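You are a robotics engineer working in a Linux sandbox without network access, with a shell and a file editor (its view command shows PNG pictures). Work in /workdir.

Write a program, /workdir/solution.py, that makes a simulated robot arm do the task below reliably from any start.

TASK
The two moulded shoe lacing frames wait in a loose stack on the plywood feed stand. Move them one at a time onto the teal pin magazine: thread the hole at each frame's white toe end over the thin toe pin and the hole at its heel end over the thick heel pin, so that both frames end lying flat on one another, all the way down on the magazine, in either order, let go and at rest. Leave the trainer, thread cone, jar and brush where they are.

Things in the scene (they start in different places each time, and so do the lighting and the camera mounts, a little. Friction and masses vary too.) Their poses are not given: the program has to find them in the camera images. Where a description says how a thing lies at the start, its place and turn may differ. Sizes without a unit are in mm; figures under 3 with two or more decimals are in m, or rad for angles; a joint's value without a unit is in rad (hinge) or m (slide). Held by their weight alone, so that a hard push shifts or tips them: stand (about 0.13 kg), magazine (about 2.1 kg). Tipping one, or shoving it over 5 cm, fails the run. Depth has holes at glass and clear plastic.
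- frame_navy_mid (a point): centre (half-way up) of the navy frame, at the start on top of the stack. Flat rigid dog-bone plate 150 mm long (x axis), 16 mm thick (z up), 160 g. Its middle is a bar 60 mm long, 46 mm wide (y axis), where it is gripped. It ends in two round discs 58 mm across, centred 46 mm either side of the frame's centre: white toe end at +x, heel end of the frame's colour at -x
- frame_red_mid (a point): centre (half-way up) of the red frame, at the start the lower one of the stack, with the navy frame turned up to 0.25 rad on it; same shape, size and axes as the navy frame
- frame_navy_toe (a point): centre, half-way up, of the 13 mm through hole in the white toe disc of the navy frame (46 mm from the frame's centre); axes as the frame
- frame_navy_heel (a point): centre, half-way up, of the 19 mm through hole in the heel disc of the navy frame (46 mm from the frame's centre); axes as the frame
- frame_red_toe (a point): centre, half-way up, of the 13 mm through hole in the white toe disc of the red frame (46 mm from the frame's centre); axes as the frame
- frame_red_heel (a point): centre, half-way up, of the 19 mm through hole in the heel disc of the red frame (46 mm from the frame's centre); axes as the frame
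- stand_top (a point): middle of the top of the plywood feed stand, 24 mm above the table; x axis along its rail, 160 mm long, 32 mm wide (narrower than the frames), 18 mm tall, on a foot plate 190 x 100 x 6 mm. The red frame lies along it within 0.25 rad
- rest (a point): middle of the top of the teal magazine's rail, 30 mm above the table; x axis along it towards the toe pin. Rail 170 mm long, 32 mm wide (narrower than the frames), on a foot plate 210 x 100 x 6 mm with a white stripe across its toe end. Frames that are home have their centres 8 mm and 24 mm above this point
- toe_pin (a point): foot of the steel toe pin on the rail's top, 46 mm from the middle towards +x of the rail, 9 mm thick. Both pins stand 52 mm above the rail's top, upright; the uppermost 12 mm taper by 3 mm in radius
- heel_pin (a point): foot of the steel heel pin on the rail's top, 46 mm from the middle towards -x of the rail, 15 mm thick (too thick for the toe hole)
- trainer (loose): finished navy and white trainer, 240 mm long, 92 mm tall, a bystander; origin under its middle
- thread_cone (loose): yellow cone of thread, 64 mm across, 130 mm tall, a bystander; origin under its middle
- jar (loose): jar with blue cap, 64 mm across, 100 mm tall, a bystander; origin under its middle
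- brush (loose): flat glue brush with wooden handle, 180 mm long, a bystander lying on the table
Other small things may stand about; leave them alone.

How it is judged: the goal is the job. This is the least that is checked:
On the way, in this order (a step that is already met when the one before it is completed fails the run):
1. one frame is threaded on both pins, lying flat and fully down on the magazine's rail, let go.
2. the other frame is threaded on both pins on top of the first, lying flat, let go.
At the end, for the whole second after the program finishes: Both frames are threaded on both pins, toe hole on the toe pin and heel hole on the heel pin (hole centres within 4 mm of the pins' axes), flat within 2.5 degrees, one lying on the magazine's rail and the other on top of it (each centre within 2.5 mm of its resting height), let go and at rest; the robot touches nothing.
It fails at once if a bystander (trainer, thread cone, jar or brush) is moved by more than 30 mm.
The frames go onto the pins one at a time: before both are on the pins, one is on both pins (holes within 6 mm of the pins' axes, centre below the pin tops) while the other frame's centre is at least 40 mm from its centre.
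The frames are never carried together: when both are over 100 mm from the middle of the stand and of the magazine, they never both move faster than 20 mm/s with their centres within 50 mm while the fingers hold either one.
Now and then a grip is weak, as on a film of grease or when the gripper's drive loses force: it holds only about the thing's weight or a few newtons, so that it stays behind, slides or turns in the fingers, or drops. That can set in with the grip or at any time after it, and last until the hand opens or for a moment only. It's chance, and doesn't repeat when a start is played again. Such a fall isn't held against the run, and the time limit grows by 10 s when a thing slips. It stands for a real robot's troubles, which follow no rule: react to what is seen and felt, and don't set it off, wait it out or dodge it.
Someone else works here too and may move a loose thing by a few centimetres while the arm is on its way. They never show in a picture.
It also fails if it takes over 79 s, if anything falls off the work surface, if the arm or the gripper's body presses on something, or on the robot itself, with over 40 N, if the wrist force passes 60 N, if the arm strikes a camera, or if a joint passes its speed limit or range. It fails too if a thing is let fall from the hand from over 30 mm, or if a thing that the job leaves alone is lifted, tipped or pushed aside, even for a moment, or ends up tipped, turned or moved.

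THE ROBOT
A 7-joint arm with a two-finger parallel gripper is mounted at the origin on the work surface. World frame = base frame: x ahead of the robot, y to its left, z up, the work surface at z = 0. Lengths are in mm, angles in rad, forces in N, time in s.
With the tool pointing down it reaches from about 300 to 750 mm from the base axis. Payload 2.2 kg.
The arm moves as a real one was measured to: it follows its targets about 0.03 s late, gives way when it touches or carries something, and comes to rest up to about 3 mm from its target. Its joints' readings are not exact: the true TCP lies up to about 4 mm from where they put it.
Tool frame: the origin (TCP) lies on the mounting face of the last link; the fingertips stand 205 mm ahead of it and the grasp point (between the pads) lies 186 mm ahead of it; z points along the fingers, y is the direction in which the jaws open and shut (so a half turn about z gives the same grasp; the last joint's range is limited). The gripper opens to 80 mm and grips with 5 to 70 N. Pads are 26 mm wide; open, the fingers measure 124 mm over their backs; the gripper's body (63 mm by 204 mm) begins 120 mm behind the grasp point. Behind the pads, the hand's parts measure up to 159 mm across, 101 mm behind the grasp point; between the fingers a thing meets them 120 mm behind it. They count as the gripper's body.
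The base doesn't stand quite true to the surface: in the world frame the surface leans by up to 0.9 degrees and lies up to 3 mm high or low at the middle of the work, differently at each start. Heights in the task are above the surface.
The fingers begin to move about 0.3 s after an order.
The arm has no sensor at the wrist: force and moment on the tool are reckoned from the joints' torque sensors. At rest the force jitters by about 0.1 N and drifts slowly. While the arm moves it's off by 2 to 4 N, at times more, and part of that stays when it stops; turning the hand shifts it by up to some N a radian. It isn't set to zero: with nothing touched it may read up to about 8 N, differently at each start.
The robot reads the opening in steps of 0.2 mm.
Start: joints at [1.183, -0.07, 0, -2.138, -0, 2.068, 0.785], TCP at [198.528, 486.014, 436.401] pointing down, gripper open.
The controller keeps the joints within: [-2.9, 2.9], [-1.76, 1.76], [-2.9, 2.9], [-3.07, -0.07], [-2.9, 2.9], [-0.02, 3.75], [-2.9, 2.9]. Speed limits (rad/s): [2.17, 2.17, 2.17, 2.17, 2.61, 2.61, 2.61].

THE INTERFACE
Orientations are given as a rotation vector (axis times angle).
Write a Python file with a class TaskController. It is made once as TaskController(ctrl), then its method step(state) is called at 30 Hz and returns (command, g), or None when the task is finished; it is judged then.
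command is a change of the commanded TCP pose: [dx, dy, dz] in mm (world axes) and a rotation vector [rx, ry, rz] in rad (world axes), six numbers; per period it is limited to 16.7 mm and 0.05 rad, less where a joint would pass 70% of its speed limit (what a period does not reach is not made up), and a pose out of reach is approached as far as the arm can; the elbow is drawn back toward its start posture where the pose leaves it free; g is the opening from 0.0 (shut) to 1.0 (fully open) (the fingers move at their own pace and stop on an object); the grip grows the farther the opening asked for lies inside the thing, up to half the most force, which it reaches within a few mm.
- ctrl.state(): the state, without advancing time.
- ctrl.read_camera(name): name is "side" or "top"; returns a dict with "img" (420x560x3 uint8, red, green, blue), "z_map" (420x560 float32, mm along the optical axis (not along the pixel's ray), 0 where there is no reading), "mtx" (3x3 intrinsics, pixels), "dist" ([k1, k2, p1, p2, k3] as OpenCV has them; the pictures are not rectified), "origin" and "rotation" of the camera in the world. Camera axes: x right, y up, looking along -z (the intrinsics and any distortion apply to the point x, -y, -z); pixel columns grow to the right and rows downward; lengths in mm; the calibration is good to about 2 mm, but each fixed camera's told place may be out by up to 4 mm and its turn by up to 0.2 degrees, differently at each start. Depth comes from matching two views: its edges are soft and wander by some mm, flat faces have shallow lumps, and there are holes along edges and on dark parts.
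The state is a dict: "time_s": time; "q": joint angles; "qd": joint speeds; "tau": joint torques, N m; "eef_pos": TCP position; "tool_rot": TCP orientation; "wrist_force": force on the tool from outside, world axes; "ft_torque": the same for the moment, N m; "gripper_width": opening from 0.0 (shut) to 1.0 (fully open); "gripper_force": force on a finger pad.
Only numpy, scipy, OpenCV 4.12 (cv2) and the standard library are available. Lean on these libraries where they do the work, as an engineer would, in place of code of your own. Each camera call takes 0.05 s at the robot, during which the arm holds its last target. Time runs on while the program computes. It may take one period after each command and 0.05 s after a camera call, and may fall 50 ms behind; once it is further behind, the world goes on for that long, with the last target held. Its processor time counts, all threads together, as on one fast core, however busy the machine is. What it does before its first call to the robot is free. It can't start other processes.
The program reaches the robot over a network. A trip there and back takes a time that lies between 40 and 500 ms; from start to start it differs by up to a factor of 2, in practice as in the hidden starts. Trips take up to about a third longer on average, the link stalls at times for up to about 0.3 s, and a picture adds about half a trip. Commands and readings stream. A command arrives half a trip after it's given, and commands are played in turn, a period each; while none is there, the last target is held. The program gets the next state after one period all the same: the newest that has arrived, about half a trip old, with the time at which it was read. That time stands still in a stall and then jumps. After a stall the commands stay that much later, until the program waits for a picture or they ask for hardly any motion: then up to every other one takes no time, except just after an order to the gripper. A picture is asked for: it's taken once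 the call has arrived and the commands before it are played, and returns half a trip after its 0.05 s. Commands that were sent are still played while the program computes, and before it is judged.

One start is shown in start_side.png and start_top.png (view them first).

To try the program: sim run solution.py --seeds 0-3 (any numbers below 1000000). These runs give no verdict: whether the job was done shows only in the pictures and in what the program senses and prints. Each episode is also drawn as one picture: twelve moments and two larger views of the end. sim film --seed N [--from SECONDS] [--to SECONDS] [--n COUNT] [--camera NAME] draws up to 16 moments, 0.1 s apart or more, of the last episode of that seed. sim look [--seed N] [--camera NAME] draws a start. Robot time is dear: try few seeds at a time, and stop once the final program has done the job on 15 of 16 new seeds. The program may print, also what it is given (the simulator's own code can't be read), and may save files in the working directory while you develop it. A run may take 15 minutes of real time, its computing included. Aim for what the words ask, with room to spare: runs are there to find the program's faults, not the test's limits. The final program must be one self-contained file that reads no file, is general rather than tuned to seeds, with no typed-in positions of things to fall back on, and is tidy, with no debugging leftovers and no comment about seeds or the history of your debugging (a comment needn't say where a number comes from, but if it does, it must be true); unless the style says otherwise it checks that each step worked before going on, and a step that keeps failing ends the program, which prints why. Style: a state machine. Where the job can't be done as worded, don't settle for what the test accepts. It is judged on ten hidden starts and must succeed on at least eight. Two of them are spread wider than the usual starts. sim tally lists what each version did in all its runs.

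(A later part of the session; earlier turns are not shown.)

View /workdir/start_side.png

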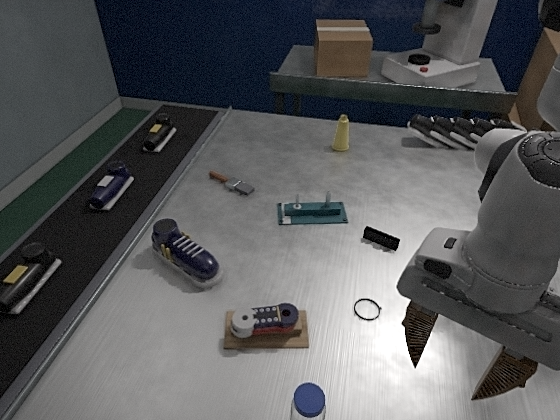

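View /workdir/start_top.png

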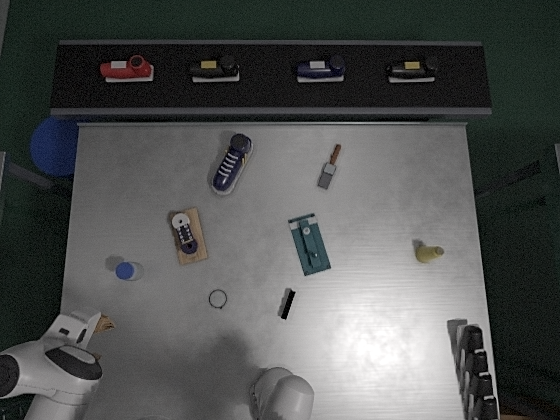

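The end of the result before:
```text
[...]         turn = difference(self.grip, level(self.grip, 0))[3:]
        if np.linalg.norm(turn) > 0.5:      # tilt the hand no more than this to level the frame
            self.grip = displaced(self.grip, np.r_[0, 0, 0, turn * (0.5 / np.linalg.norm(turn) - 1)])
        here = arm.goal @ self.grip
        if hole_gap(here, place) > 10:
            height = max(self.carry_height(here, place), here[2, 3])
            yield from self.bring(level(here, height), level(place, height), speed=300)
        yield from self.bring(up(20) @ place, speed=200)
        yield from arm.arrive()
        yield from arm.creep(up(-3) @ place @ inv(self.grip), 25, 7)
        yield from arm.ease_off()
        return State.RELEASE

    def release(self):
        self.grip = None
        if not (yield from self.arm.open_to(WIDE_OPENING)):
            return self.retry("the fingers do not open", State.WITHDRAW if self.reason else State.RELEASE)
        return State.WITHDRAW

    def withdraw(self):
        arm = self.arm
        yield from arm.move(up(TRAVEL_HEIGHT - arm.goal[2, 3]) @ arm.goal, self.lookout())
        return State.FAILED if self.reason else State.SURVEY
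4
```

```bash
cd /workdir && wc -l solution.py && sed -n 1,480p solution.py
```

```bash
cd /workdir && sed -n 480,1000p solution.py
```

```text
1000 solution.py
"""Thread two shoe lacing frames, one at a time, onto the pins of a magazine.

Things are found roughly in a plan view built from both depth cameras, then exactly by comparing a
painted model with the colour pictures.  The height of a frame is felt with the fingertips.  Above
the pins the side camera lines up the held frame with the magazine, and the frame goes down under
force guard.  After every release or loss the table is surveyed afresh, so a frame that was
dropped, moved or left askew is simply picked up again.

Poses are 4x4 transforms in the table's frame (z = 0 on the work surface); mm, rad, N and s.
"""
from collections import Counter
from enum import Enum, auto
from itertools import chain

import cv2
import numpy as np
from scipy.spatial.transform import Rotation

cv2.setNumThreads(1)

# The things
THICK = 16.0                    # of a frame
HALF = THICK / 2
PITCH = 46.0                    # holes and pins lie this far either side of the middle
RAIL_TOP = 30.0                 # the magazine's rail above the table
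PIN_LENGTH = 52.0
STAND_HEIGHTS = (24.0 + HALF, 24.0 + THICK + HALF)      # a frame's centre on the stand, or on another there

# The robot
RATE = 30.0
FINGER_LENGTH = 205.0
FULL_OPENING = 80.0
LAST_JOINT_MID = np.pi / 4      # last joint when the hand's x axis points away from the base

# The handling
TOUCH_OPENING, GRIP_OPENING, NARROW_OPENING, WIDE_OPENING = 24.0, 30.0, 57.0, 70.0
HELD_WIDTHS = (39.0, 48.5)      # opening with a frame's bar between the pads
FIRM_GRIP = 20.0
BITE = 12.0                     # fingertips below a frame's top, clear of whatever it lies on
HOVER = 14.0                    # fingertips above a frame's top before the last look
PIN_CLEARANCE = 13.0            # a frame's underside above the pins while lining up
TRAVEL_HEIGHT = 165.0           # fingertips of the empty hand, above all the bystanders
LOOKOUT_REACH = 325.0           # the hand this near the base hides nothing from the cameras
DRAG_DISTANCE = 25.0
SEARCH = ((0, 0), (0, 0), (0, 4), (0, -4), (4, 0), (-4, 0))     # aim, after so many misses of the pins
MAX_FAILURES = 4


# ------------------------------------------------------------------------------------ geometry
def pose(xyz=(0, 0, 0), rotvec=(0, 0, 0)):
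    T = np.eye(4)
    T[:3, :3] = Rotation.from_rotvec(np.array(rotvec, float)).as_matrix()
    T[:3, 3] = xyz
    return T


def up(distance):
    return pose((0, 0, distance))


def level(T, height):
    """The pose laid flat at the given height."""
    return pose((T[0, 3], T[1, 3], height), (0, 0, yaw_of(T)))


def apply(T, points):
    return points @ T[:3, :3].T + T[:3, 3]


def inv(T):
    return np.linalg.inv(T)


def difference(target, start):
    """Shift and turn from start to target, six numbers in the outer axes."""
    turn = Rotation.from_matrix(target[:3, :3] @ start[:3, :3].T).as_rotvec()
    return np.r_[target[:3, 3] - start[:3, 3], turn]


def displaced(T, change):
    moved = pose(rotvec=change[3:]) @ T
    moved[:3, 3] = T[:3, 3] + change[:3]
    return moved


def yaw_of(T):
    return np.arctan2(T[1, 0], T[0, 0])


def tilt_of(T):
    return np.arccos(np.clip(T[2, 2], -1, 1))


def wrap(angle):
    return (angle + np.pi) % (2 * np.pi) - np.pi


def hole_gap(a, b):
    """The larger sideways distance between like holes (or pins) of two poses."""
    holes = np.array([[PITCH, 0, 0], [-PITCH, 0, 0]])
    return np.linalg.norm((apply(a, holes) - apply(b, holes))[:, :2], axis=1).max()


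def plane_pose(points, bands):
    """Pose whose z = 0 is the plane through the points; outliers are dropped band by band."""
    A = np.c_[np.ones(len(points)), points[:, :2]]
    coef = np.array([np.median(points[:, 2]), 0, 0])
    for band in bands:
        near = np.abs(points[:, 2] - A @ coef) < band
        coef = np.linalg.lstsq(A[near], points[near, 2], rcond=None)[0]
    return pose((0, 0, coef[0]), (np.arctan(coef[2]), -np.arctan(coef[1]), 0))


def ring(x, y, radius, count):
    angles = np.linspace(0, 2 * np.pi, count, endpoint=False)
    return np.c_[x + radius * np.cos(angles), y + radius * np.sin(angles)]


def grid(*axes):
    return np.stack(np.meshgrid(*axes), -1).reshape(-1, len(axes)).astype(float)


# ------------------------------------------------------------------------------ painted models
def disc(x, y, radius, heights, x_min=-np.inf):
    outline = ring(x, y, radius, 32 if radius > 10 else 12)
    return np.array([(max(px, x_min), py, z) for px, py in outline for z in heights])


class Model:
    """Convex patches painted in order.  Patches of one name share a colour, which is learnt
    from each picture; pixels under the patches named "skip" are left out of the comparison."""

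    def __init__(self, patches, top, misfit_limit):
        self.labels = ["background", "skip"] + sorted({name for name, _ in patches} - {"skip"})
        self.ids = [self.labels.index(name) for name, _ in patches]
        self.points = np.vstack([points for _, points in patches])
        self.cuts = np.cumsum([len(points) for _, points in patches])[:-1]
        self.body = np.vstack([points for name, points in patches if name != "skip"])
        self.top = top
        self.misfit_limit = misfit_limit


FRAME_PATCHES = [
    ("heel wall", disc(-PITCH, 0, 28.5, (-7.5, 7.5))),
    ("toe wall", disc(PITCH, 0, 28.5, (-7.5, 7.5), x_min=27.3)),
    ("bar wall", grid((-28, 27.3), (-23, 23), (-7.5, 7.5))),
    ("heel", disc(-PITCH, 0, 28, [HALF])),
    ("bar", grid((-29, 27.3), (-22.3, 22.3), [HALF])),
    ("toe", disc(PITCH, 0, 28, [HALF], x_min=27.3)),
    ("tongue", grid((-27, 27.5), (-5.5, 5.5), [HALF + 1])),
    ("strap", grid((-31.5, -27.5), (-19.7, 19.7), [HALF + 1.2])),
    *[("eyelet", disc(x, y, 5, [HALF + 1.5])) for x in (-21, -7, 7, 21) for y in (-13.6, 13.6)],
    ("toe hole", disc(PITCH, 0, 6.1, [HALF])),
    ("heel hole", disc(-PITCH, 0, 9.4, [HALF])),
]
FINGER = {side: ("skip", np.r_[grid((-16, 16), (22 * side, 29 * side), [-HALF]),
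                               grid((-16, 16), (22 * side, 55 * side), [80])]) for side in (-1, 1)}
MAGAZINE_PATCHES = [
    ("plate wall", grid((-104.5, 104.5), (-49.7, 49.7), (-32, -24))),      # with its reflection in the table
    ("plate", grid((-104, 104), (-48.5, 48.5), [-24])),
    ("stripe", grid((68, 92), (-49.5, 49.5), [-24])),
    *[("screw", disc(x, y, 4.2, (-24, -20))) for x in (-95.3, 95.3) for y in (-39.7, 39.7)],
    ("rail wall", grid((-85, 85), (-16, 16), (-24, 0))),
    ("rail", grid((-85, 85), (-16, 16), [0])),
    ("washer", disc(PITCH, 0, 11.7, [0])),
    ("skip", disc(PITCH, 0, 4.5, (0, PIN_LENGTH))),
    ("skip", disc(-PITCH, 0, 7.5, (0, PIN_LENGTH))),
]
LOAD_PATCH = ("skip", np.r_[disc(PITCH, 0, 31, (0, THICK)), disc(-PITCH, 0, 31, (0, THICK))])

FRAME = Model(FRAME_PATCHES, top=HALF, misfit_limit=0.45)
HELD_FRAME = {near: Model([FINGER[-near], *FRAME_PATCHES, FINGER[near]], top=HALF, misfit_limit=0.5) for near in (-1, 1)}
EMPTY_MAGAZINE = Model(MAGAZINE_PATCHES, top=0, misfit_limit=0.6)
LOADED_MAGAZINE = Model(MAGAZINE_PATCHES + [LOAD_PATCH], top=0, misfit_limit=0.6)


# ------------------------------------------------------------------------------------- cameras
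class Camera:
    """A fixed camera, placed relative to the work surface as its own depth picture shows it."""

    def __init__(self, shot):
        self.mtx, self.dist = shot["mtx"], shot["dist"]
        rows, cols = shot["z_map"].shape
        pixels = grid(np.arange(cols), np.arange(rows)).astype(np.float32)
        flat = cv2.undistortPoints(pixels[:, None], self.mtx, self.dist).reshape(rows, cols, 2)
        self.rays = np.dstack([flat, np.ones((rows, cols), np.float32)])
        self.pose = pose(shot["origin"], shot["rotation"]) @ np.diag([1.0, -1, -1, 1])
        p = View(self, shot).cloud[::2, ::2].reshape(-1, 3)
        within_reach = (p[:, 0] > 260) & (p[:, 0] < 780) & (np.abs(p[:, 1]) < 450) & (np.abs(p[:, 2]) < 25)
        self.table = plane_pose(p[within_reach], (15, 8, 6, 6))
        self.pose = inv(self.table) @ self.pose

    def project(self, points):
        p = apply(inv(self.pose), points)
        flat = p[:, :2] / p[:, 2:]
        r2 = (flat ** 2).sum(1, keepdims=True)
        k1, k2, _, _, k3 = self.dist
        return flat * (1 + r2 * (k1 + r2 * (k2 + r2 * k3))) * np.diag(self.mtx)[:2] + self.mtx[:2, 2]


class View:
    """One picture, with a point for each pixel (NaN where there is no depth)."""

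    def __init__(self, camera, shot):
        self.camera = camera
        self.img = shot["img"].astype(np.float32)
        depth = np.where(shot["z_map"] > 0, shot["z_map"], np.float32(np.nan))
        self.cloud = cv2.transform(camera.rays * depth[..., None], camera.pose[:3])


class Window:
    """The part of a view around a model, for comparing with the painted model."""
    FINE = 4            # painted pixels to a picture's pixel, each way
    DISTRUST = 4.0      # neighbouring pixels err together, so each counts for less

    def __init__(self, view, model, T):
        self.camera, self.model = view.camera, model
        uv = self.camera.project(apply(T, model.body)).astype(int)
        limit = np.array(view.img.shape[1::-1])
        self.low = np.clip(uv.min(0) - 8, 0, limit - 2)
        high = np.clip(uv.max(0) + 9, self.low + 2, limit)
        part = np.s_[self.low[1]:high[1], self.low[0]:high[0]]
        self.img, self.cloud = view.img[part], view.cloud[part]
        self.size = self.img.shape[1::-1]
        self.misfit = None      # 1 - correlation of the fine detail; None if hidden

    def paint(self, T, palette):
        uv = self.camera.project(apply(T, self.model.points))
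        uv = np.round(((uv - self.low + 0.5) * self.FINE - 0.5) * 16).astype(np.int32)
        canvas = np.zeros((self.size[1] * self.FINE, self.size[0] * self.FINE, len(palette[0])), np.uint8)
        for label, patch in zip(self.model.ids, np.split(uv, self.model.cuts)):
            cv2.fillConvexPoly(canvas, cv2.convexHull(patch), palette[label], shift=4)
        return canvas

    def shrink(self, canvas):
        small = cv2.resize(canvas, self.size, interpolation=cv2.INTER_AREA).astype(np.float32)
        return cv2.GaussianBlur(small, (3, 3), 0.5)

    def compare(self, T, moves, blur):
        """Blurred colour residuals and their derivatives by the moves; None if mostly hidden."""
        count = len(self.model.labels)
        labels = self.paint(T, [(i,) for i in range(count)])
        cover = np.dstack([self.shrink(cv2.compare(labels, i, cv2.CMP_EQ)) for i in range(count)]) / 255
        in_front = cv2.transform(self.cloud, inv(T)[:3])[..., 2] > self.model.top + 10
        hidden = (cv2.dilate(in_front.astype(np.uint8), np.ones((3, 3))) > 0) | (cover[..., 1] > 0.2)
        inside = cover[..., 2:].sum(2) > 0.04
        use = inside & ~hidden
        if use.sum() < max(0.2 * inside.sum(), 100):
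            self.misfit = None
            return None

        # The background is carried in from around the outline.
        behind = local_mean(self.img, (cover[..., 0] > 0.95) & ~hidden, 1.0 + blur / 2)
        A, target = cover[use][:, 1:], (self.img - cover[..., :1] * behind)[use]
        mean, weight = self.img[use].mean(0), np.ones(len(A))
        for _ in range(3):
            weighted = A.T * weight
            colours = np.linalg.solve(weighted @ A + 0.3 * np.eye(count - 1), weighted @ target + 0.3 * mean)
            error = np.linalg.norm(target - A @ colours, axis=1)
            scale = max(np.median(error), 4.0)
            weight = 1 / (1 + (error / ((2.5 + 4 * blur) * scale)) ** 2)
        painted = (cover[..., 1:] @ colours + cover[..., :1] * behind).astype(np.float32)
        detail = [(img - local_mean(img, ~hidden, 2.0))[use].ravel() for img in (self.img, painted)]
        self.misfit = 1 - np.corrcoef(*detail)[0, 1]

        root = np.zeros((*use.shape, 1), np.float32)
        root[use, 0] = np.sqrt(weight) / (self.DISTRUST * scale)

        def soften(img):
            return (cv2.GaussianBlur(img * root, (0, 0), blur) if blur else img * root)[use].ravel()

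        palette = [(0, 0, 0, 0)] + [(*np.clip(c, 0, 255).tolist(), 255) for c in colours]
        changes = [(self.shrink(self.paint(T @ move, palette)) - self.shrink(self.paint(T @ inv(move), palette))) / 2
                   for move in moves]
        columns = [soften(change[..., :3] - change[..., 3:] / 255 * behind) for change in changes]
        return np.stack(columns, 1), soften(self.img - painted)


def local_mean(img, mask, sigma):
    """Blur that draws only on the pixels of the mask."""
    mask = mask.astype(np.float32)
    total, count = (cv2.GaussianBlur(layer, (0, 0), sigma) for layer in (img * mask[..., None], mask))
    return total / (count[..., None] + 1e-6)


def descend(windows, guess, spread, blurs):
    """Gauss-Newton steps on the pose, one for each blur; returns the misfit and the pose."""
    steps = np.array([1.0, 1.0, 1.0, 0.04, 0.02, 0.02])
    free = np.flatnonzero(spread)
    units = np.diag(steps)[free]
    moves = [pose(unit[:3], unit[3:]) for unit in units]
    prior = np.diag((steps[free] / np.array(spread)[free]) ** 2)
    T, total = guess, np.zeros(len(free))
    for blur in blurs:
        hessian, slope = prior.copy(), -prior @ total
        for J, residual in filter(None, [window.compare(T, moves, blur) for window in windows]):
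            hessian += J.T @ J
            slope += J.T @ residual
        step = np.clip(1.3 * np.linalg.solve(hessian, slope), -4, 4)
        total += step
        change = step @ units
        T = T @ pose(change[:3], change[3:])
    return np.mean([window.misfit for window in windows if window.misfit is not None] or [1]), T


def fit(model, views, guesses, spread=(20, 20, 0, 0, 0, 0.3), slack=0.0):
    """The model's pose that best explains the views (None if it does not explain them) and its misfit.

    spread is how far a guess may be out in x, y, z, roll, pitch and yaw, in the model's axes;
    0 holds that part fixed.  Starting blurred reaches farther, staying sharp is not misled by
    shadows: both are tried."""
    results = [descend([Window(view, model, guess) for view in views], guess, spread, blurs)
               for guess in guesses for blurs in ((2, 2, 2, 1.2, 1.2, 0.6, 0, 0, 0), (0,) * 6)]
    misfit, T = min(results, key=lambda result: result[0], default=(1, None))
    return (T if misfit < model.misfit_limit + slack else None), misfit


def fit_held(view, guess, spread):
    """fit() for a frame between the fingers."""
    near = 1 if (inv(guess) @ view.camera.pose)[1, 3] > 0 else -1
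    return fit(HELD_FRAME[near], [view], [guess], spread)


def points_near(views, T):
    """The depth points within a frame's length of a pose, in its axes."""
    points = np.vstack([view.cloud.reshape(-1, 3) for view in views])
    return apply(inv(T), points[(np.abs(points[:, 0] - T[0, 3]) < 150) & (np.abs(points[:, 1] - T[1, 3]) < 150)])


def locate_frame(views, T):
    """Exact pose of a frame from a rough one, or None: height and tilt from depth, the rest from colour."""
    for least_flat in (0.7, 0.78):
        p = points_near(views, T)
        from_hole = np.hypot(np.abs(p[:, 0]) - PITCH, p[:, 1])
        on_bar = (np.abs(p[:, 0]) < 30) & (np.abs(p[:, 1]) < 16)
        p = p[(on_bar | ((from_hole > 13) & (from_hole < 22))) & (np.abs(p[:, 2] - HALF) < 14)]
        if len(p) < 100:
            return None
        top = plane_pose(p, (14, 7, 5))
        if np.mean(np.abs(apply(inv(top), p)[:, 2]) < 4.5) < least_flat:
            return None
        T, _ = fit(FRAME, views, [T @ top @ up(-HALF)], (20, 20, 0.3, 0, 0, 0.3))
        if T is None or T[2, 3] < HALF / 2:
            return None
    return T


class Plan:
    """The table seen from straight above: height and colour of each cell's highest point.
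    Templates are tried on it at placings (x, y, yaw)."""
    CELL = 4.0
    LOW, HIGH = np.array([160.0, -600]), np.array([880.0, 600])
    SHAPE = tuple(((HIGH - LOW) / CELL).astype(int))
    FACE = np.r_[ring(-PITCH, 0, 20, 8), ring(PITCH + 3, 0, 17, 8), grid((-16, 0, 16), (-14, 14))]
    RIM = np.r_[ring(-PITCH, 0, 37, 10)[2:9], -ring(-PITCH, 0, 37, 10)[2:9], grid((-12, 12), (-32, 32))]

    def __init__(self, views, ceiling=140.0):
        layers = np.array([self.flatten(view, ceiling) for view in views])
        heights, (r, g, b) = layers[..., 0], np.moveaxis(layers[..., 1:], -1, 0)
        self.height = heights[-1]       # the last view is trusted most
        self.height = np.where(np.isnan(self.height), heights[0], self.height)

        def anywhere(mask):     # glare may bleach a thing in one view but not in the other
            return (mask & (np.abs(heights - self.height) < 8)).any(0)

        red = (r - g > 0.14) & (np.abs(b - g) < 0.08)
        navy = (g < 0.75) & (b - g > 0.025) & (g - r < 0.05)
        self.heel = anywhere(red | navy) & (self.height > 9)
        self.white = anywhere((g > 0.7) & (np.abs(r - b) < 0.15 * g))
        self.teal = anywhere((g - r > 0.08) & (b > g - 0.02) & (g < 1)) & (self.height < RAIL_TOP + 10)
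        self.bare = ~self.teal & (self.height < 12)

    def flatten(self, view, ceiling):
        """Height and colour (relative to the grey table) of each cell; NaN where the view shows nothing."""
        p, colour = view.cloud.reshape(-1, 3), view.img.reshape(-1, 3)
        keep = ((p > (*self.LOW, -20)) & (p < (*self.HIGH, ceiling))).all(1)
        p, colour = p[keep], colour[keep]
        colour = colour / np.median(colour[p[:, 2] < 5][::10], axis=0)
        order = np.argsort(p[:, 2])
        layer = np.full((*self.SHAPE, 4), np.nan, np.float32)
        layer[self.cells(p[order, :2])] = np.c_[p[order, 2], colour[order]]
        return layer

    def cells(self, xy):
        index = ((xy - self.LOW) / self.CELL).astype(np.int32)
        return tuple(np.clip(index[..., k], 0, self.SHAPE[k] - 1) for k in (0, 1))

    def places(self, mask):
        return (np.argwhere(mask) + 0.5) * self.CELL + self.LOW

    def under(self, placings, points):
        """The cells under a template's points, one row for each placing."""
        x, y, yaw = placings.T[..., None]
        z = x + 1j * y + np.exp(1j * yaw) * (points[:, 0] + 1j * points[:, 1])
        return self.cells(np.dstack([z.real, z.imag]))

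    @staticmethod
    def polish(score, placing, reach, turn):
        """The best placing near the given one, and its score."""
        shifts = np.linspace(-reach, reach, 7)
        near = placing + grid(shifts, shifts, np.linspace(-turn, turn, 7))
        scores = score(near)
        return near[scores >= scores.max() - 0.01].mean(0), scores.max()

    def magazine_score(self, placings):
        """A teal plate with a stripe and a rail, bare table around it; hidden cells count for nothing."""
        def teal(points):
            cells = self.under(placings, points)
            return self.teal[cells].mean(1) - self.bare[cells].mean(1)

        plate = grid((-101, -90, -75, -60, -30, 0, 30, 45, 60, 101), (-45, -32, 32, 45))
        around = np.r_[grid(np.linspace(-100, 100, 9), (-56, 56)), grid((-111, 111), np.linspace(-42, 42, 7))]
        stripe = grid((75, 85), (-42, -28, 28, 42))
        rail = self.height[self.under(placings, grid((-80, -72, -64, -20, 0, 20, 64, 72, 80), (-11, 0, 11)))]
        beside = self.height[self.under(placings, np.r_[grid((-93, 93), (-12, -4, 4, 12)),
                                                        grid((-80, -72, -10, 0, 10, 72, 80), (-28, 28))])]
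        shape = (rail > 18).mean(1) - (rail < 12).mean(1) - (beside > 14).mean(1)
        return teal(plate) - teal(around) - 0.3 * teal(stripe) + 0.7 * shape

    def magazines(self, last):
        """Rough poses of the magazine: near its last pose if there is one, else one facing each way."""
        if last is None:
            density = cv2.blur(self.teal.astype(np.float32), (41, 41))
            (x, y), yaws = self.places(density >= 0.8 * density.max()).mean(0), np.arange(-np.pi, np.pi, 0.13)
        else:
            (x, y), yaws = last[:2, 3], yaw_of(last) + np.linspace(-0.6, 0.6, 13)
        shifts = np.arange(-63, 64, 9) if last is None else np.arange(-70, 71, 7)
        placings = grid(x + shifts, y + shifts, yaws)
        scores = self.magazine_score(placings)
        while len(placings):
            best = placings[np.argmax(scores)]
            other_way = np.cos(placings[:, 2] - best[2]) < 0
            placings, scores = placings[other_way], scores[other_way]
            for reach, turn in ((12, 0.12), (4, 0.04)):
                best, _ = self.polish(self.magazine_score, best, reach, turn)
            yield pose((*best[:2], RAIL_TOP), (0, 0, best[2]))

    def frame_score(self, placings):
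        """A coloured disc and a white disc on one raised plane, with a drop all round."""
        face = self.under(placings, self.FACE)
        height, rim = self.height[face], self.height[self.under(placings, self.RIM)]
        filled = np.where(np.isnan(height), np.median(np.nan_to_num(height), axis=1, keepdims=True), height)
        A = np.c_[np.ones(len(self.FACE)), self.FACE]
        plane = filled @ np.linalg.pinv(A).T
        flat = (np.abs(height - plane @ A.T) < 6) & (height > 8)
        drop = ~(rim > plane @ np.c_[np.ones(len(self.RIM)), self.RIM].T - 8)
        toe = self.white[face] & flat
        return (self.heel[face][:, :8].mean(1) + toe[:, 8:16].mean(1) + flat.mean(1) + drop.mean(1)) / 4

    def frames(self):
        """Rough poses of the few things that look most like a frame, the likeliest first."""
        heels = cv2.blur(self.heel.astype(np.float32), (11, 11)) > 0.4
        heels[::2] = heels[:, ::2] = False
        yaws = np.arange(0, 2 * np.pi, 0.17)
        centres = self.places(heels)[:, None] + PITCH * np.c_[np.cos(yaws), np.sin(yaws)]
        placings = np.c_[centres.reshape(-1, 2), np.tile(yaws, len(centres))]
        toe = self.under(placings, self.FACE[8:16])
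        placings = placings[(self.white[toe] & (self.height[toe] > 8)).mean(1) > 0.3]
        for _ in range(6):
            if not len(placings):
                return
            best = placings[np.argmax(self.frame_score(placings))]
            alike = (np.linalg.norm(placings[:, :2] - best[:2], axis=1) < 40) & (np.abs(wrap(placings[:, 2] - best[2])) < 0.6)
            placings = placings[~alike]
            best, score = self.polish(self.frame_score, best, 6, 0.12)
            if score < 0.6:
                return
            points = grid(np.r_[-68:-58:4, -30:34:4, 58:70:4], np.r_[-16:17:4])
            height = self.height[self.under(best[None], points)][0]
            top = plane_pose(np.c_[points, height][~np.isnan(height)], (40, 12, 6))
            yield pose((*best[:2], 0), (0, 0, best[2])) @ top @ up(-HALF)

    def share_above(self, frame, points):
        """Share of the points (in the frame's axes) that have something standing over them."""
        p = apply(frame, points)
        return np.mean(self.height[self.cells(p[:, :2])] > p[:, 2])

    def highest_between(self, a, b, radius):
        """Height of the tallest thing within radius of the line from a to b."""
        lane = np.zeros(self.SHAPE, np.uint8)
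```

```text
        lane = np.zeros(self.SHAPE, np.uint8)
        ends = [tuple(int(i) for i in self.cells(T[:2, 3])[::-1]) for T in (a, b)]
        cv2.line(lane, *ends, 1, int(2 * radius / self.CELL))
        return float(cv2.medianBlur(np.nan_to_num(self.height), 3)[lane > 0].max())


# ----------------------------------------------------------------------------------------- arm
class Arm:
    """Moves the hand: origin between the fingertips, z up the fingers, y across the jaws.
    Motions are generators that yield once a control period."""
    TO_HAND = pose((0, 0, FINGER_LENGTH), (np.pi, 0, 0))

    def __init__(self, state):
        self.state = state
        self.table = np.eye(4)          # the table's frame in the robot's world
        self.sent = pose(state["eef_pos"], state["tool_rot"])
        self.goal = self.hand
        self.trim = np.zeros(3)         # added to the goal to take out the arm's standing error
        self.opening = FULL_OPENING

    @property
    def hand(self):
        return inv(self.table) @ pose(self.state["eef_pos"], self.state["tool_rot"]) @ self.TO_HAND

    @property
    def force(self):
        return np.array(self.state["wrist_force"])

    @property
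    def width(self):
        return self.state["gripper_width"] * FULL_OPENING

    @property
    def grips_firmly(self):
        return self.state["gripper_force"] > FIRM_GRIP

    def set_table(self, table):
        """Change where the table is believed to be, without moving the arm."""
        self.goal = inv(table) @ self.table @ self.goal
        self.table = table

    def command(self):
        target = self.table @ pose(self.trim) @ self.goal @ inv(self.TO_HAND)
        change = difference(target, self.sent)
        change /= max(1, np.linalg.norm(change[:3]) / 16, np.linalg.norm(change[3:]) / 0.045)
        self.sent = displaced(self.sent, change)
        return change, self.opening / FULL_OPENING

    def wait(self, seconds):
        for _ in range(round(seconds * RATE)):
            yield

    def until(self, condition, timeout):
        for _ in range(round(timeout * RATE)):
            if condition():
                return True
            yield
        return False

    @staticmethod
    def twist(T):
        """The last joint's angle for a hand pose, near enough."""
        return wrap(LAST_JOINT_MID + np.arctan2(T[1, 3], T[0, 3]) - yaw_of(T))

    def move(self, *route, speed=430.0):
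        """Go through the route's poses, rounding its corners and turning the way the last joint can."""
        def coordinates(T):
            yaw = LAST_JOINT_MID + np.arctan2(T[1, 3], T[0, 3]) - self.twist(T)
            return np.r_[T[:3, 3], difference(T, level(T, 0))[3:], yaw]

        points = np.array([coordinates(T) for T in (self.goal, *route)])
        legs = np.diff(points, axis=0)
        lengths = np.linalg.norm(legs[:, :3], axis=1)
        turns = np.linalg.norm(legs[:, 3:], axis=1)
        stretches = np.abs(np.diff(np.hypot(*points[:, :2].T)))     # these work the elbow hardest
        at_top_speed = np.max([lengths / speed, stretches / 310, turns / 1.2], axis=0)
        times = np.maximum(np.pi / 2 * at_top_speed, np.sqrt(lengths / 250)) + 0.1
        starts = np.r_[0, np.cumsum(times[:-1] - 0.25 * np.minimum(times[:-1], times[1:]))]
        for t in np.arange(1, (starts[-1] + times[-1]) * RATE + 1) / RATE:
            p = points[0] + (1 - np.cos(np.pi * np.clip((t - starts) / times, 0, 1))) / 2 @ legs
            self.goal = displaced(pose(p[:3], (0, 0, p[6])), np.r_[0, 0, 0, p[3:6]])
            yield

    def stand_still(self, seconds=0.2):
        """Wait until the hand has not moved for so long."""
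        trail = []
        for _ in range(round((seconds + 1.3) * RATE)):
            yield
            now, place = self.state["time_s"], self.hand[:3, 3]
            trail.append((now, place))
            earlier = [p for t, p in trail if t < now - seconds]
            if earlier and np.linalg.norm(place - earlier[-1]) < 0.5:
                return

    def arrive(self):
        """Wait for the free hand to stand at its goal; tells whether it does.  If it stays away for
        longer than the link can stall, the controller has cut commands short: they are made up once."""
        for patience in (0.2, 0.7, 0.4):
            yield from self.stand_still(patience)
            error = difference(self.goal, self.hand)
            if np.linalg.norm(error[:3]) < 5 and np.linalg.norm(error[3:]) < 0.015:
                return True
            if self.force[2] > 14:      # resting on something
                break
            if patience == 0.7:
                self.sent = pose(self.state["eef_pos"], self.state["tool_rot"])
                self.trim[:] = 0
        return False

    def creep(self, end, speed, limit, axis=(0, 0, -1)):
        """Go along the axis as far as the pose `end`, or until the force against the hand reaches
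        the limit; tells whether it did.  The hand keeps to its line, but gives way to sideways force."""
        axis, rest = np.array(axis, float), self.force
        for _ in range(round((abs(difference(end, self.hand)[:3] @ axis) / speed + 2.5) * RATE)):
            push = self.force - rest
            if -push @ axis > limit:
                return True
            to_go, to_command = (difference(end, T)[:3] @ axis for T in (self.hand, self.goal))
            if to_go < 0.7 and to_command < 2.5:
                break
            if to_go - to_command < 4 + 0.2 * speed:      # never run far ahead of what has been felt
                self.goal = pose(axis * (speed if to_command > 2 else 6) / RATE) @ self.goal
            sideways = push - axis * (push @ axis)
            size = np.linalg.norm(sideways)
            if size > 3:
                self.goal = pose(0.04 * sideways * min(size - 3, 6) / size) @ self.goal
            else:
                error = difference(self.goal, self.hand)[:3]
                self.trim = np.clip(self.trim + 0.06 * (error - axis * (error @ axis)), -4, 4)
            yield
        return False

    def ease_off(self):
        """Stop pressing: aim at the height where the hand is."""
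        self.goal = up(self.hand[2, 3] - self.goal[2, 3]) @ self.goal
        yield from self.stand_still()

    def open_to(self, width):
        self.opening = width
        return (yield from self.until(lambda: abs(self.width - width) < 3, 2.0))


# ------------------------------------------------------------------------------- state machine
class State(Enum):
    CALIBRATE = auto()      # find the table and bring the two cameras into agreement
    SURVEY = auto()         # find magazine and frames, choose the next frame
    APPROACH = auto()       # hover over it and check that it is still there
    TOUCH = auto()          # feel its height
    DRAG = auto()           # slide a fallen frame away from what is in a finger's way
    STRADDLE = auto()       # lower the open fingers beside its bar
    CLAMP = auto()          # close them and see how the frame sits
    LIFT = auto()
    CARRY = auto()
    ALIGN = auto()          # line up its holes with the pins
    RELOCATE = auto()       # step aside so that both cameras can find the magazine
    THREAD = auto()         # lower it down the pins
    PUT_BACK = auto()       # lay down a frame that can't be threaded as it is held
    RELEASE = auto()
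    WITHDRAW = auto()       # take the arm out of the cameras' way
    DONE = auto()
    FAILED = auto()


class TaskController:
    """Each state is a generator method of the same name that returns the next state."""

    def __init__(self, ctrl):
        self.ctrl = ctrl
        self.arm = None
        self.cameras = {}
        self.plan = None
        self.magazine = None        # pose of the middle of the rail's top
        self.relocated = False      # both cameras have found the magazine with this frame in the hand
        self.seated = 0             # frames that are home
        self.frame = None           # where the chosen frame lies
        self.half_turn = None       # from frame to hand, or no turn
        self.confirmed = False      # missed from close by, it was found in the same place again
        self.parking = None         # the last flat place that a frame was taken from
        self.grip = None            # the frame's pose in the hand, while one is held
        self.misses = 0             # of the pins, with the present grip
        self.failures = Counter()
        self.reason = None          # why the program gives up
        self.enter(State.CALIBRATE)

    def enter(self, state):
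        self.state = state
        self.action = None if state in (State.DONE, State.FAILED) else getattr(self, state.name.lower())()

    def step(self, state):
        self.arm = self.arm or Arm(state)
        self.arm.state = state
        if self.grip is not None and self.arm.width < HELD_WIDTHS[0]:
            self.grip = None
            self.enter(self.retry("the frame slipped out of the fingers", State.RELEASE))
        while self.action is not None:
            try:
                next(self.action)
                return self.arm.command()
            except StopIteration as finished:
                self.enter(finished.value)
        print("Both frames are home." if self.state is State.DONE else f"Giving up: {self.reason}.")
        return None

    def report(self, message):
        print(f"{self.arm.state['time_s']:.1f} s, {self.state.name}: {message}")

    def retry(self, why, then):
        """Note a failure and go on to `then`; if the step keeps failing, wind up instead."""
        self.report(why)
        self.failures[self.state] += 1
        if self.failures[self.state] < MAX_FAILURES or self.reason:
            return then
        self.reason = f"{self.state.name} failed {MAX_FAILURES} times, last because {why}"
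        return State.PUT_BACK if self.grip is not None else State.RELEASE

    # -- looking
    def look(self, *names):
        views = [View(self.cameras[name], self.ctrl.read_camera(name)) for name in names]
        self.arm.state = self.ctrl.state()
        return views

    def fit_magazine(self, views, guesses):
        return fit(LOADED_MAGAZINE if self.seated else EMPTY_MAGAZINE, views, guesses)[0]

    def track_magazine(self, views):
        """Follow the magazine, should someone have moved it; tells whether it is seen."""
        seen = self.fit_magazine(views, [self.magazine])
        if seen is None or hole_gap(seen, self.magazine) > 2.5:
            plan = Plan(views, ceiling=RAIL_TOP + PIN_LENGTH)
            seen = self.fit_magazine(views, [self.magazine if seen is None else seen, *plan.magazines(self.magazine)])
            self.magazine = self.magazine if seen is None else seen
        return seen is not None

    def find_frames(self, views):
        """The frames in sight: one on the pins is looked for there, the rest all over the table."""
        frames = []
        for rough in chain([self.magazine @ up(THICK)], self.plan.frames()):
            if all(hole_gap(rough, T) > 15 for T in frames):
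                frame = locate_frame(views, rough)
                if frame is not None and all(hole_gap(frame, T) > 8 for T in frames):
                    frames.append(frame)
            if len(frames) == 2 or any(self.layer_of(T) == 2 for T in frames):
                break
        return frames

    def layer_of(self, frame):
        """1 for a frame that is home on the rail, 2 on top of another, else 0."""
        height = (frame[2, 3] - RAIL_TOP + HALF) / THICK
        home = hole_gap(frame, self.magazine) < 6 and tilt_of(frame) < 0.08 and abs(height - round(height)) < 0.2
        return round(height) if home and round(height) in (1, 2) else 0

    def see_held_frame(self, view):
        """Pose of the frame in the hand, or None.  One camera can't tell higher from farther, so two
        accounts are compared: it sits as it was gripped and the arm is a little off, or it has slid."""
        expected = self.arm.hand @ self.grip
        firm, firm_misfit = fit_held(view, expected, (8, 5, 0, 0, 0, 0.005))
        p = points_near([view], expected)
        ends = [p[(np.abs(p[:, 0] - x) < 10) & (np.abs(np.abs(p[:, 1]) - 15) < 5) & (np.abs(p[:, 2] - 20) < 55), 2]
                for x in (-PITCH, PITCH)]
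        tops = [np.percentile(end, 80) for end in ends if len(end) > 10] or [HALF]
        guess = expected @ pose((0, 0, np.mean(tops) - HALF), (0, np.arctan2(tops[0] - tops[-1], 2 * PITCH), 0))
        slid, slid_misfit = fit_held(view, guess, (10, 0, 10, 0, 0.3, 0))
        if firm is None or slid is None:
            return slid if firm is None else firm
        far_off = abs((inv(expected) @ firm)[1, 3]) > 6
        turned = tilt_of(inv(expected) @ slid) > 0.04 and slid_misfit < firm_misfit - 0.03
        return slid if far_off or turned else firm

    def note_grip(self, seen, learn):
        """The jaws centre the frame, so what is seen of an offset across them is the arm's own error."""
        self.grip = inv(self.arm.hand) @ seen
        if learn:
            self.arm.set_table(self.arm.table @ pose(-self.grip[1, 3] * self.arm.hand[:3, 1]))
        self.grip[1, 3] = 0

    def choose(self, loose):
        """Take an uncovered frame before a covered one, then one in the magazine's way, then the highest."""
        def by_magazine(T):
            return np.linalg.norm(difference(T, self.magazine)[:2]) < 80

        face = np.c_[Plan.FACE, np.full(len(Plan.FACE), HALF + 9)]
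        frame = max(loose, key=lambda T: (self.plan.share_above(T, face) < 0.15, by_magazine(T), T[2, 3]))
        if tilt_of(frame) < 0.07 and not by_magazine(frame):
            height = next((known for known in STAND_HEIGHTS if abs(known - frame[2, 3]) < 4.5), frame[2, 3])
            frame = self.parking = level(frame, height)
        self.confirmed = self.failures[State.APPROACH] > 0 and hole_gap(frame, self.frame) < 4
        self.frame = frame
        self.half_turn = min((pose(rotvec=(0, 0, turn)) for turn in (0, np.pi)),        # to suit the last joint
                             key=lambda turn: max(abs(Arm.twist(T @ turn) - 0.4) for T in (frame, self.magazine)))

    # -- places
    def over_frame(self, height):
        """Hand pose with the fingertips this far above the chosen frame's top."""
        return self.frame @ up(HALF + height) @ self.half_turn

    def blocked_side(self):
        """The side (1 or -1) of the chosen frame where a finger has no room, else 0."""
        shares = {side: self.plan.share_above(self.frame, grid((-12, -4, 4, 12), side * np.array([35, 39, 43]), [3]))
                  for side in (1, -1)}
        side = max(shares, key=shares.get)
        return side if shares[side] > 0.4 else 0

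    def carry_height(self, start, end):
        """Height for a held frame's centre to clear the pins and all else on the way."""
        return max(self.plan.highest_between(start, end, 90), RAIL_TOP + PIN_LENGTH) + 18 + HALF

    def above_pins(self):
        """Where the held frame is lined up."""
        return self.magazine @ pose((*SEARCH[self.misses], PIN_LENGTH + PIN_CLEARANCE + HALF))

    def lookout(self):
        """Where the hand waits during a survey; after a fruitless one, well to one side or the other."""
        bearing = (0.3 * np.arctan2(self.arm.goal[1, 3], self.arm.goal[0, 3]), 0.9, -0.9)[self.failures[State.SURVEY] % 3]
        return pose(rotvec=(0, 0, bearing)) @ pose((LOOKOUT_REACH, 0, TRAVEL_HEIGHT))

    def bring(self, *route, speed):
        """Move the hand so that the held frame goes through the route's poses."""
        yield from self.arm.move(*(T @ inv(self.grip) for T in route), speed=speed)

    # -- states
    def calibrate(self):
        yield
        shots = {name: self.ctrl.read_camera(name) for name in ("side", "top")}
        self.cameras = {name: Camera(shot) for name, shot in shots.items()}
        views = [View(self.cameras[name], shot) for name, shot in shots.items()]
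        rough = list(Plan(views).magazines(None))
        clearer, _ = min((fit(EMPTY_MAGAZINE, [view], rough) for view in views), key=lambda result: result[1])
        seen = [None] if clearer is None else [fit(EMPTY_MAGAZINE, [view], [clearer], slack=0.15)[0] for view in views]
        if any(T is None for T in seen):
            return self.retry("the magazine is not seen by both cameras", State.CALIBRATE)
        self.magazine = clearer.copy()
        self.magazine[:3, 3] = np.mean([T[:3, 3] for T in seen], axis=0)
        for camera, T in zip(self.cameras.values(), seen):
            camera.pose = pose(self.magazine[:3, 3] - T[:3, 3]) @ camera.pose
        side, top = (camera.table for camera in self.cameras.values())
        self.arm.set_table(displaced(side, difference(top, side) / 2))
        return State.SURVEY

    def survey(self):
        yield
        views = self.look("side", "top")
        self.plan = Plan(views)
        magazine = self.fit_magazine(views, self.plan.magazines(self.magazine))
        if magazine is None:
            return self.retry("the magazine is not found", State.WITHDRAW)
        self.magazine = magazine
        frames = self.find_frames(views)
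        seated = max(map(self.layer_of, frames), default=0)
        if seated == 2:
            return State.DONE
        loose = [T for T in frames if not self.layer_of(T)]
        if not loose:
            return self.retry("no loose frame is found", State.WITHDRAW)
        askew_on_rail = any(hole_gap(T, magazine) < 10 and T[2, 3] < RAIL_TOP + THICK for T in loose)
        self.seated = 0 if askew_on_rail else max(seated, self.seated)      # a fallen frame may hide a seated one
        self.choose(loose)
        return State.APPROACH

    def approach(self):
        arm = self.arm
        arm.opening = TOUCH_OPENING
        hover = self.over_frame(HOVER)
        yield from arm.move(up(TRAVEL_HEIGHT - hover[2, 3]) @ hover, hover)
        if not (yield from arm.arrive()):
            return self.retry("the arm does not reach the frame", State.WITHDRAW)
        seen, _ = fit(FRAME, self.look("side"), [self.frame], slack=0.05)
        if seen is not None and hole_gap(seen, self.frame) < 10:
            self.frame = seen
        elif seen is not None or not self.confirmed:
            return self.retry("the frame is not seen where it was", State.WITHDRAW)
        return State.TOUCH

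    def touch(self):
        arm = self.arm
        yield from arm.move(self.over_frame(HOVER))
        if not (yield from arm.creep(self.over_frame(-HALF), 16, 4.5, -self.frame[:3, 2])):
            return self.retry("the frame is not felt", State.WITHDRAW)
        yield from arm.wait(0.15)
        error = (inv(self.frame) @ arm.hand)[2, 3] - HALF
        if abs(error) > 9:
            return self.retry("something else is in the way", State.WITHDRAW)
        if np.isclose(self.frame[2, 3], STAND_HEIGHTS).any():       # its height is known, so the error is the arm's
            arm.set_table(arm.table @ up(error))
        else:
            self.frame = self.frame @ up(error)
        return State.DRAG if self.blocked_side() else State.STRADDLE

    def drag(self):
        away = -self.blocked_side() * level(self.frame, 0)[:3, 1]
        yield from self.arm.move(pose(DRAG_DISTANCE * away) @ self.arm.goal, speed=60)
        yield from self.arm.wait(0.2)
        return self.retry("a finger had no room beside the frame", State.WITHDRAW)

    def straddle(self):
        arm = self.arm
        opening = NARROW_OPENING if self.failures[State.STRADDLE] % 2 else WIDE_OPENING
        arm.opening = opening
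        yield from arm.move(self.over_frame(4))
        if not (yield from arm.open_to(opening)):
            return self.retry("the fingers do not open", State.WITHDRAW)
        if (yield from arm.creep(self.over_frame(-BITE), 30, 7, -self.frame[:3, 2])):
            yield from arm.ease_off()
            if (inv(self.frame) @ arm.hand)[2, 3] > 2:
                return self.retry("the fingers land on something", State.WITHDRAW)
        return State.CLAMP

    def clamp(self):
        arm = self.arm
        if arm.width < HELD_WIDTHS[1]:      # gripping anew
            yield from arm.open_to(NARROW_OPENING)
        arm.opening = GRIP_OPENING
        yield from arm.until(lambda: arm.width < HELD_WIDTHS[1] and arm.grips_firmly, 1.3)
        yield from arm.wait(0.1)
        if not HELD_WIDTHS[0] < arm.width < HELD_WIDTHS[1]:
            return self.retry(f"the fingers close to {arm.width:.0f} mm", State.RELEASE)
        if not arm.grips_firmly:
            return self.retry("the grip is weak", State.CLAMP)
        expected = arm.hand @ self.half_turn @ up((inv(arm.hand) @ self.frame)[2, 3])
        seen, _ = fit_held(*self.look("side"), expected, (8, 8, 0, 0, 0, 0.005))
        self.frame = expected if seen is None else seen
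        if abs((inv(arm.hand) @ self.frame)[0, 3]) > 12:
            return self.retry("the frame is gripped off its middle", State.RELEASE)
        self.note_grip(self.frame, learn=not self.seated)       # what was learnt at the pins is worth more
        self.misses, self.relocated = 0, False
        return State.LIFT

    def lift(self):
        arm = self.arm
        start = arm.hand
        if arm.grips_firmly and (yield from arm.creep(up(6) @ start, 40, 16, (0, 0, 1))):
            yield from arm.ease_off()
            return self.retry("the frame is stuck", State.RELEASE)
        if not arm.grips_firmly:
            yield from arm.creep(start, 30, 5)
            self.grip = None
            return self.retry("the grip has weakened", State.CLAMP)
        height = self.carry_height(self.frame, self.magazine)
        if tilt_of(self.frame) > 0.1 or hole_gap(self.frame, self.magazine) < 120:
            yield from self.bring(up(height + 15 - self.frame[2, 3]) @ self.frame, speed=100)   # clear of the pins first
        yield from self.bring(level(self.frame, height), speed=250)
        return State.CARRY if arm.grips_firmly else self.retry("the grip has weakened", State.PUT_BACK)

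    def carry(self):
        target = self.above_pins()
        yield from self.bring(level(target, (self.arm.goal @ self.grip)[2, 3]), target, speed=320)
        return State.ALIGN

    def align(self):
        arm = self.arm
        for _ in range(4):
            if not (yield from arm.arrive()):
                return self.retry("the arm does not reach the magazine", State.PUT_BACK)
            view, = self.look("side")
            if not self.track_magazine([view]) and not self.relocated:
                return self.retry("the magazine is not seen", State.RELOCATE)
            seen = self.see_held_frame(view)
            if seen is None:
                self.report("the frame is not made out in the hand, going by feel")
                seen = arm.hand @ self.grip
            self.note_grip(seen, learn=True)
            if tilt_of(self.grip) > 0.25:
                return self.retry("the frame has turned in the fingers", State.PUT_BACK)
            target = self.above_pins()
            yield from self.bring(target, speed=120)
            if hole_gap(seen, target) < 7 and tilt_of(seen) < 0.03:
                return State.THREAD
        return self.retry("the frame does not stay lined up", State.PUT_BACK)

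    def relocate(self):
        above = level(self.above_pins(), TRAVEL_HEIGHT)
        aside = pose(self.lookout()[:3, 3], (0, 0, yaw_of(above)))
        yield from self.bring(above, aside, speed=320)
        yield from self.arm.stand_still()
        self.relocated = self.track_magazine(self.look("side", "top"))
        return State.CARRY if self.relocated else self.retry("the magazine is not found", State.PUT_BACK)

    def thread(self):
        arm = self.arm
        start, seat = arm.goal, self.magazine @ up(HALF + THICK * self.seated)
        stopped = yield from arm.creep(up(-3) @ seat @ inv(self.grip), 24, 8)
        yield from arm.ease_off()
        short = (arm.hand @ self.grip)[2, 3] - seat[2, 3]
        if short < 4:
            seen = self.see_held_frame(*self.look("side"))
            is_down = stopped if seen is None else seen[2, 3] < seat[2, 3] + 12
            if is_down:
                if not self.seated:
                    self.failures.clear()
                self.seated = 1     # only the survey counts the second
                return State.RELEASE
        self.report(f"the frame is not down ({short:.0f} mm short)")
        self.misses += 1
        yield from arm.move(up(start[2, 3] - arm.goal[2, 3]) @ arm.goal, speed=80)
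        return State.ALIGN if self.misses < len(SEARCH) else self.retry("the pins are not found", State.PUT_BACK)

    def put_back(self):
        arm = self.arm
        place = self.parking if self.parking is not None else self.frame
        turn = difference(self.grip, level(self.grip, 0))[3:]
        if np.linalg.norm(turn) > 0.5:      # tilt the hand no more than this to level the frame
            self.grip = displaced(self.grip, np.r_[0, 0, 0, turn * (0.5 / np.linalg.norm(turn) - 1)])
        here = arm.goal @ self.grip
        if hole_gap(here, place) > 10:
            height = max(self.carry_height(here, place), here[2, 3])
            yield from self.bring(level(here, height), level(place, height), speed=300)
        yield from self.bring(up(20) @ place, speed=200)
        yield from arm.arrive()
        yield from arm.creep(up(-3) @ place @ inv(self.grip), 25, 7)
        yield from arm.ease_off()
        return State.RELEASE

    def release(self):
        self.grip = None
        if not (yield from self.arm.open_to(WIDE_OPENING)):
            return self.retry("the fingers do not open", State.WITHDRAW if self.reason else State.RELEASE)
        return State.WITHDRAW

    def withdraw(self):
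        arm = self.arm
        yield from arm.move(up(TRAVEL_HEIGHT - arm.goal[2, 3]) @ arm.goal, self.lookout())
        return State.FAILED if self.reason else State.SURVEY
```

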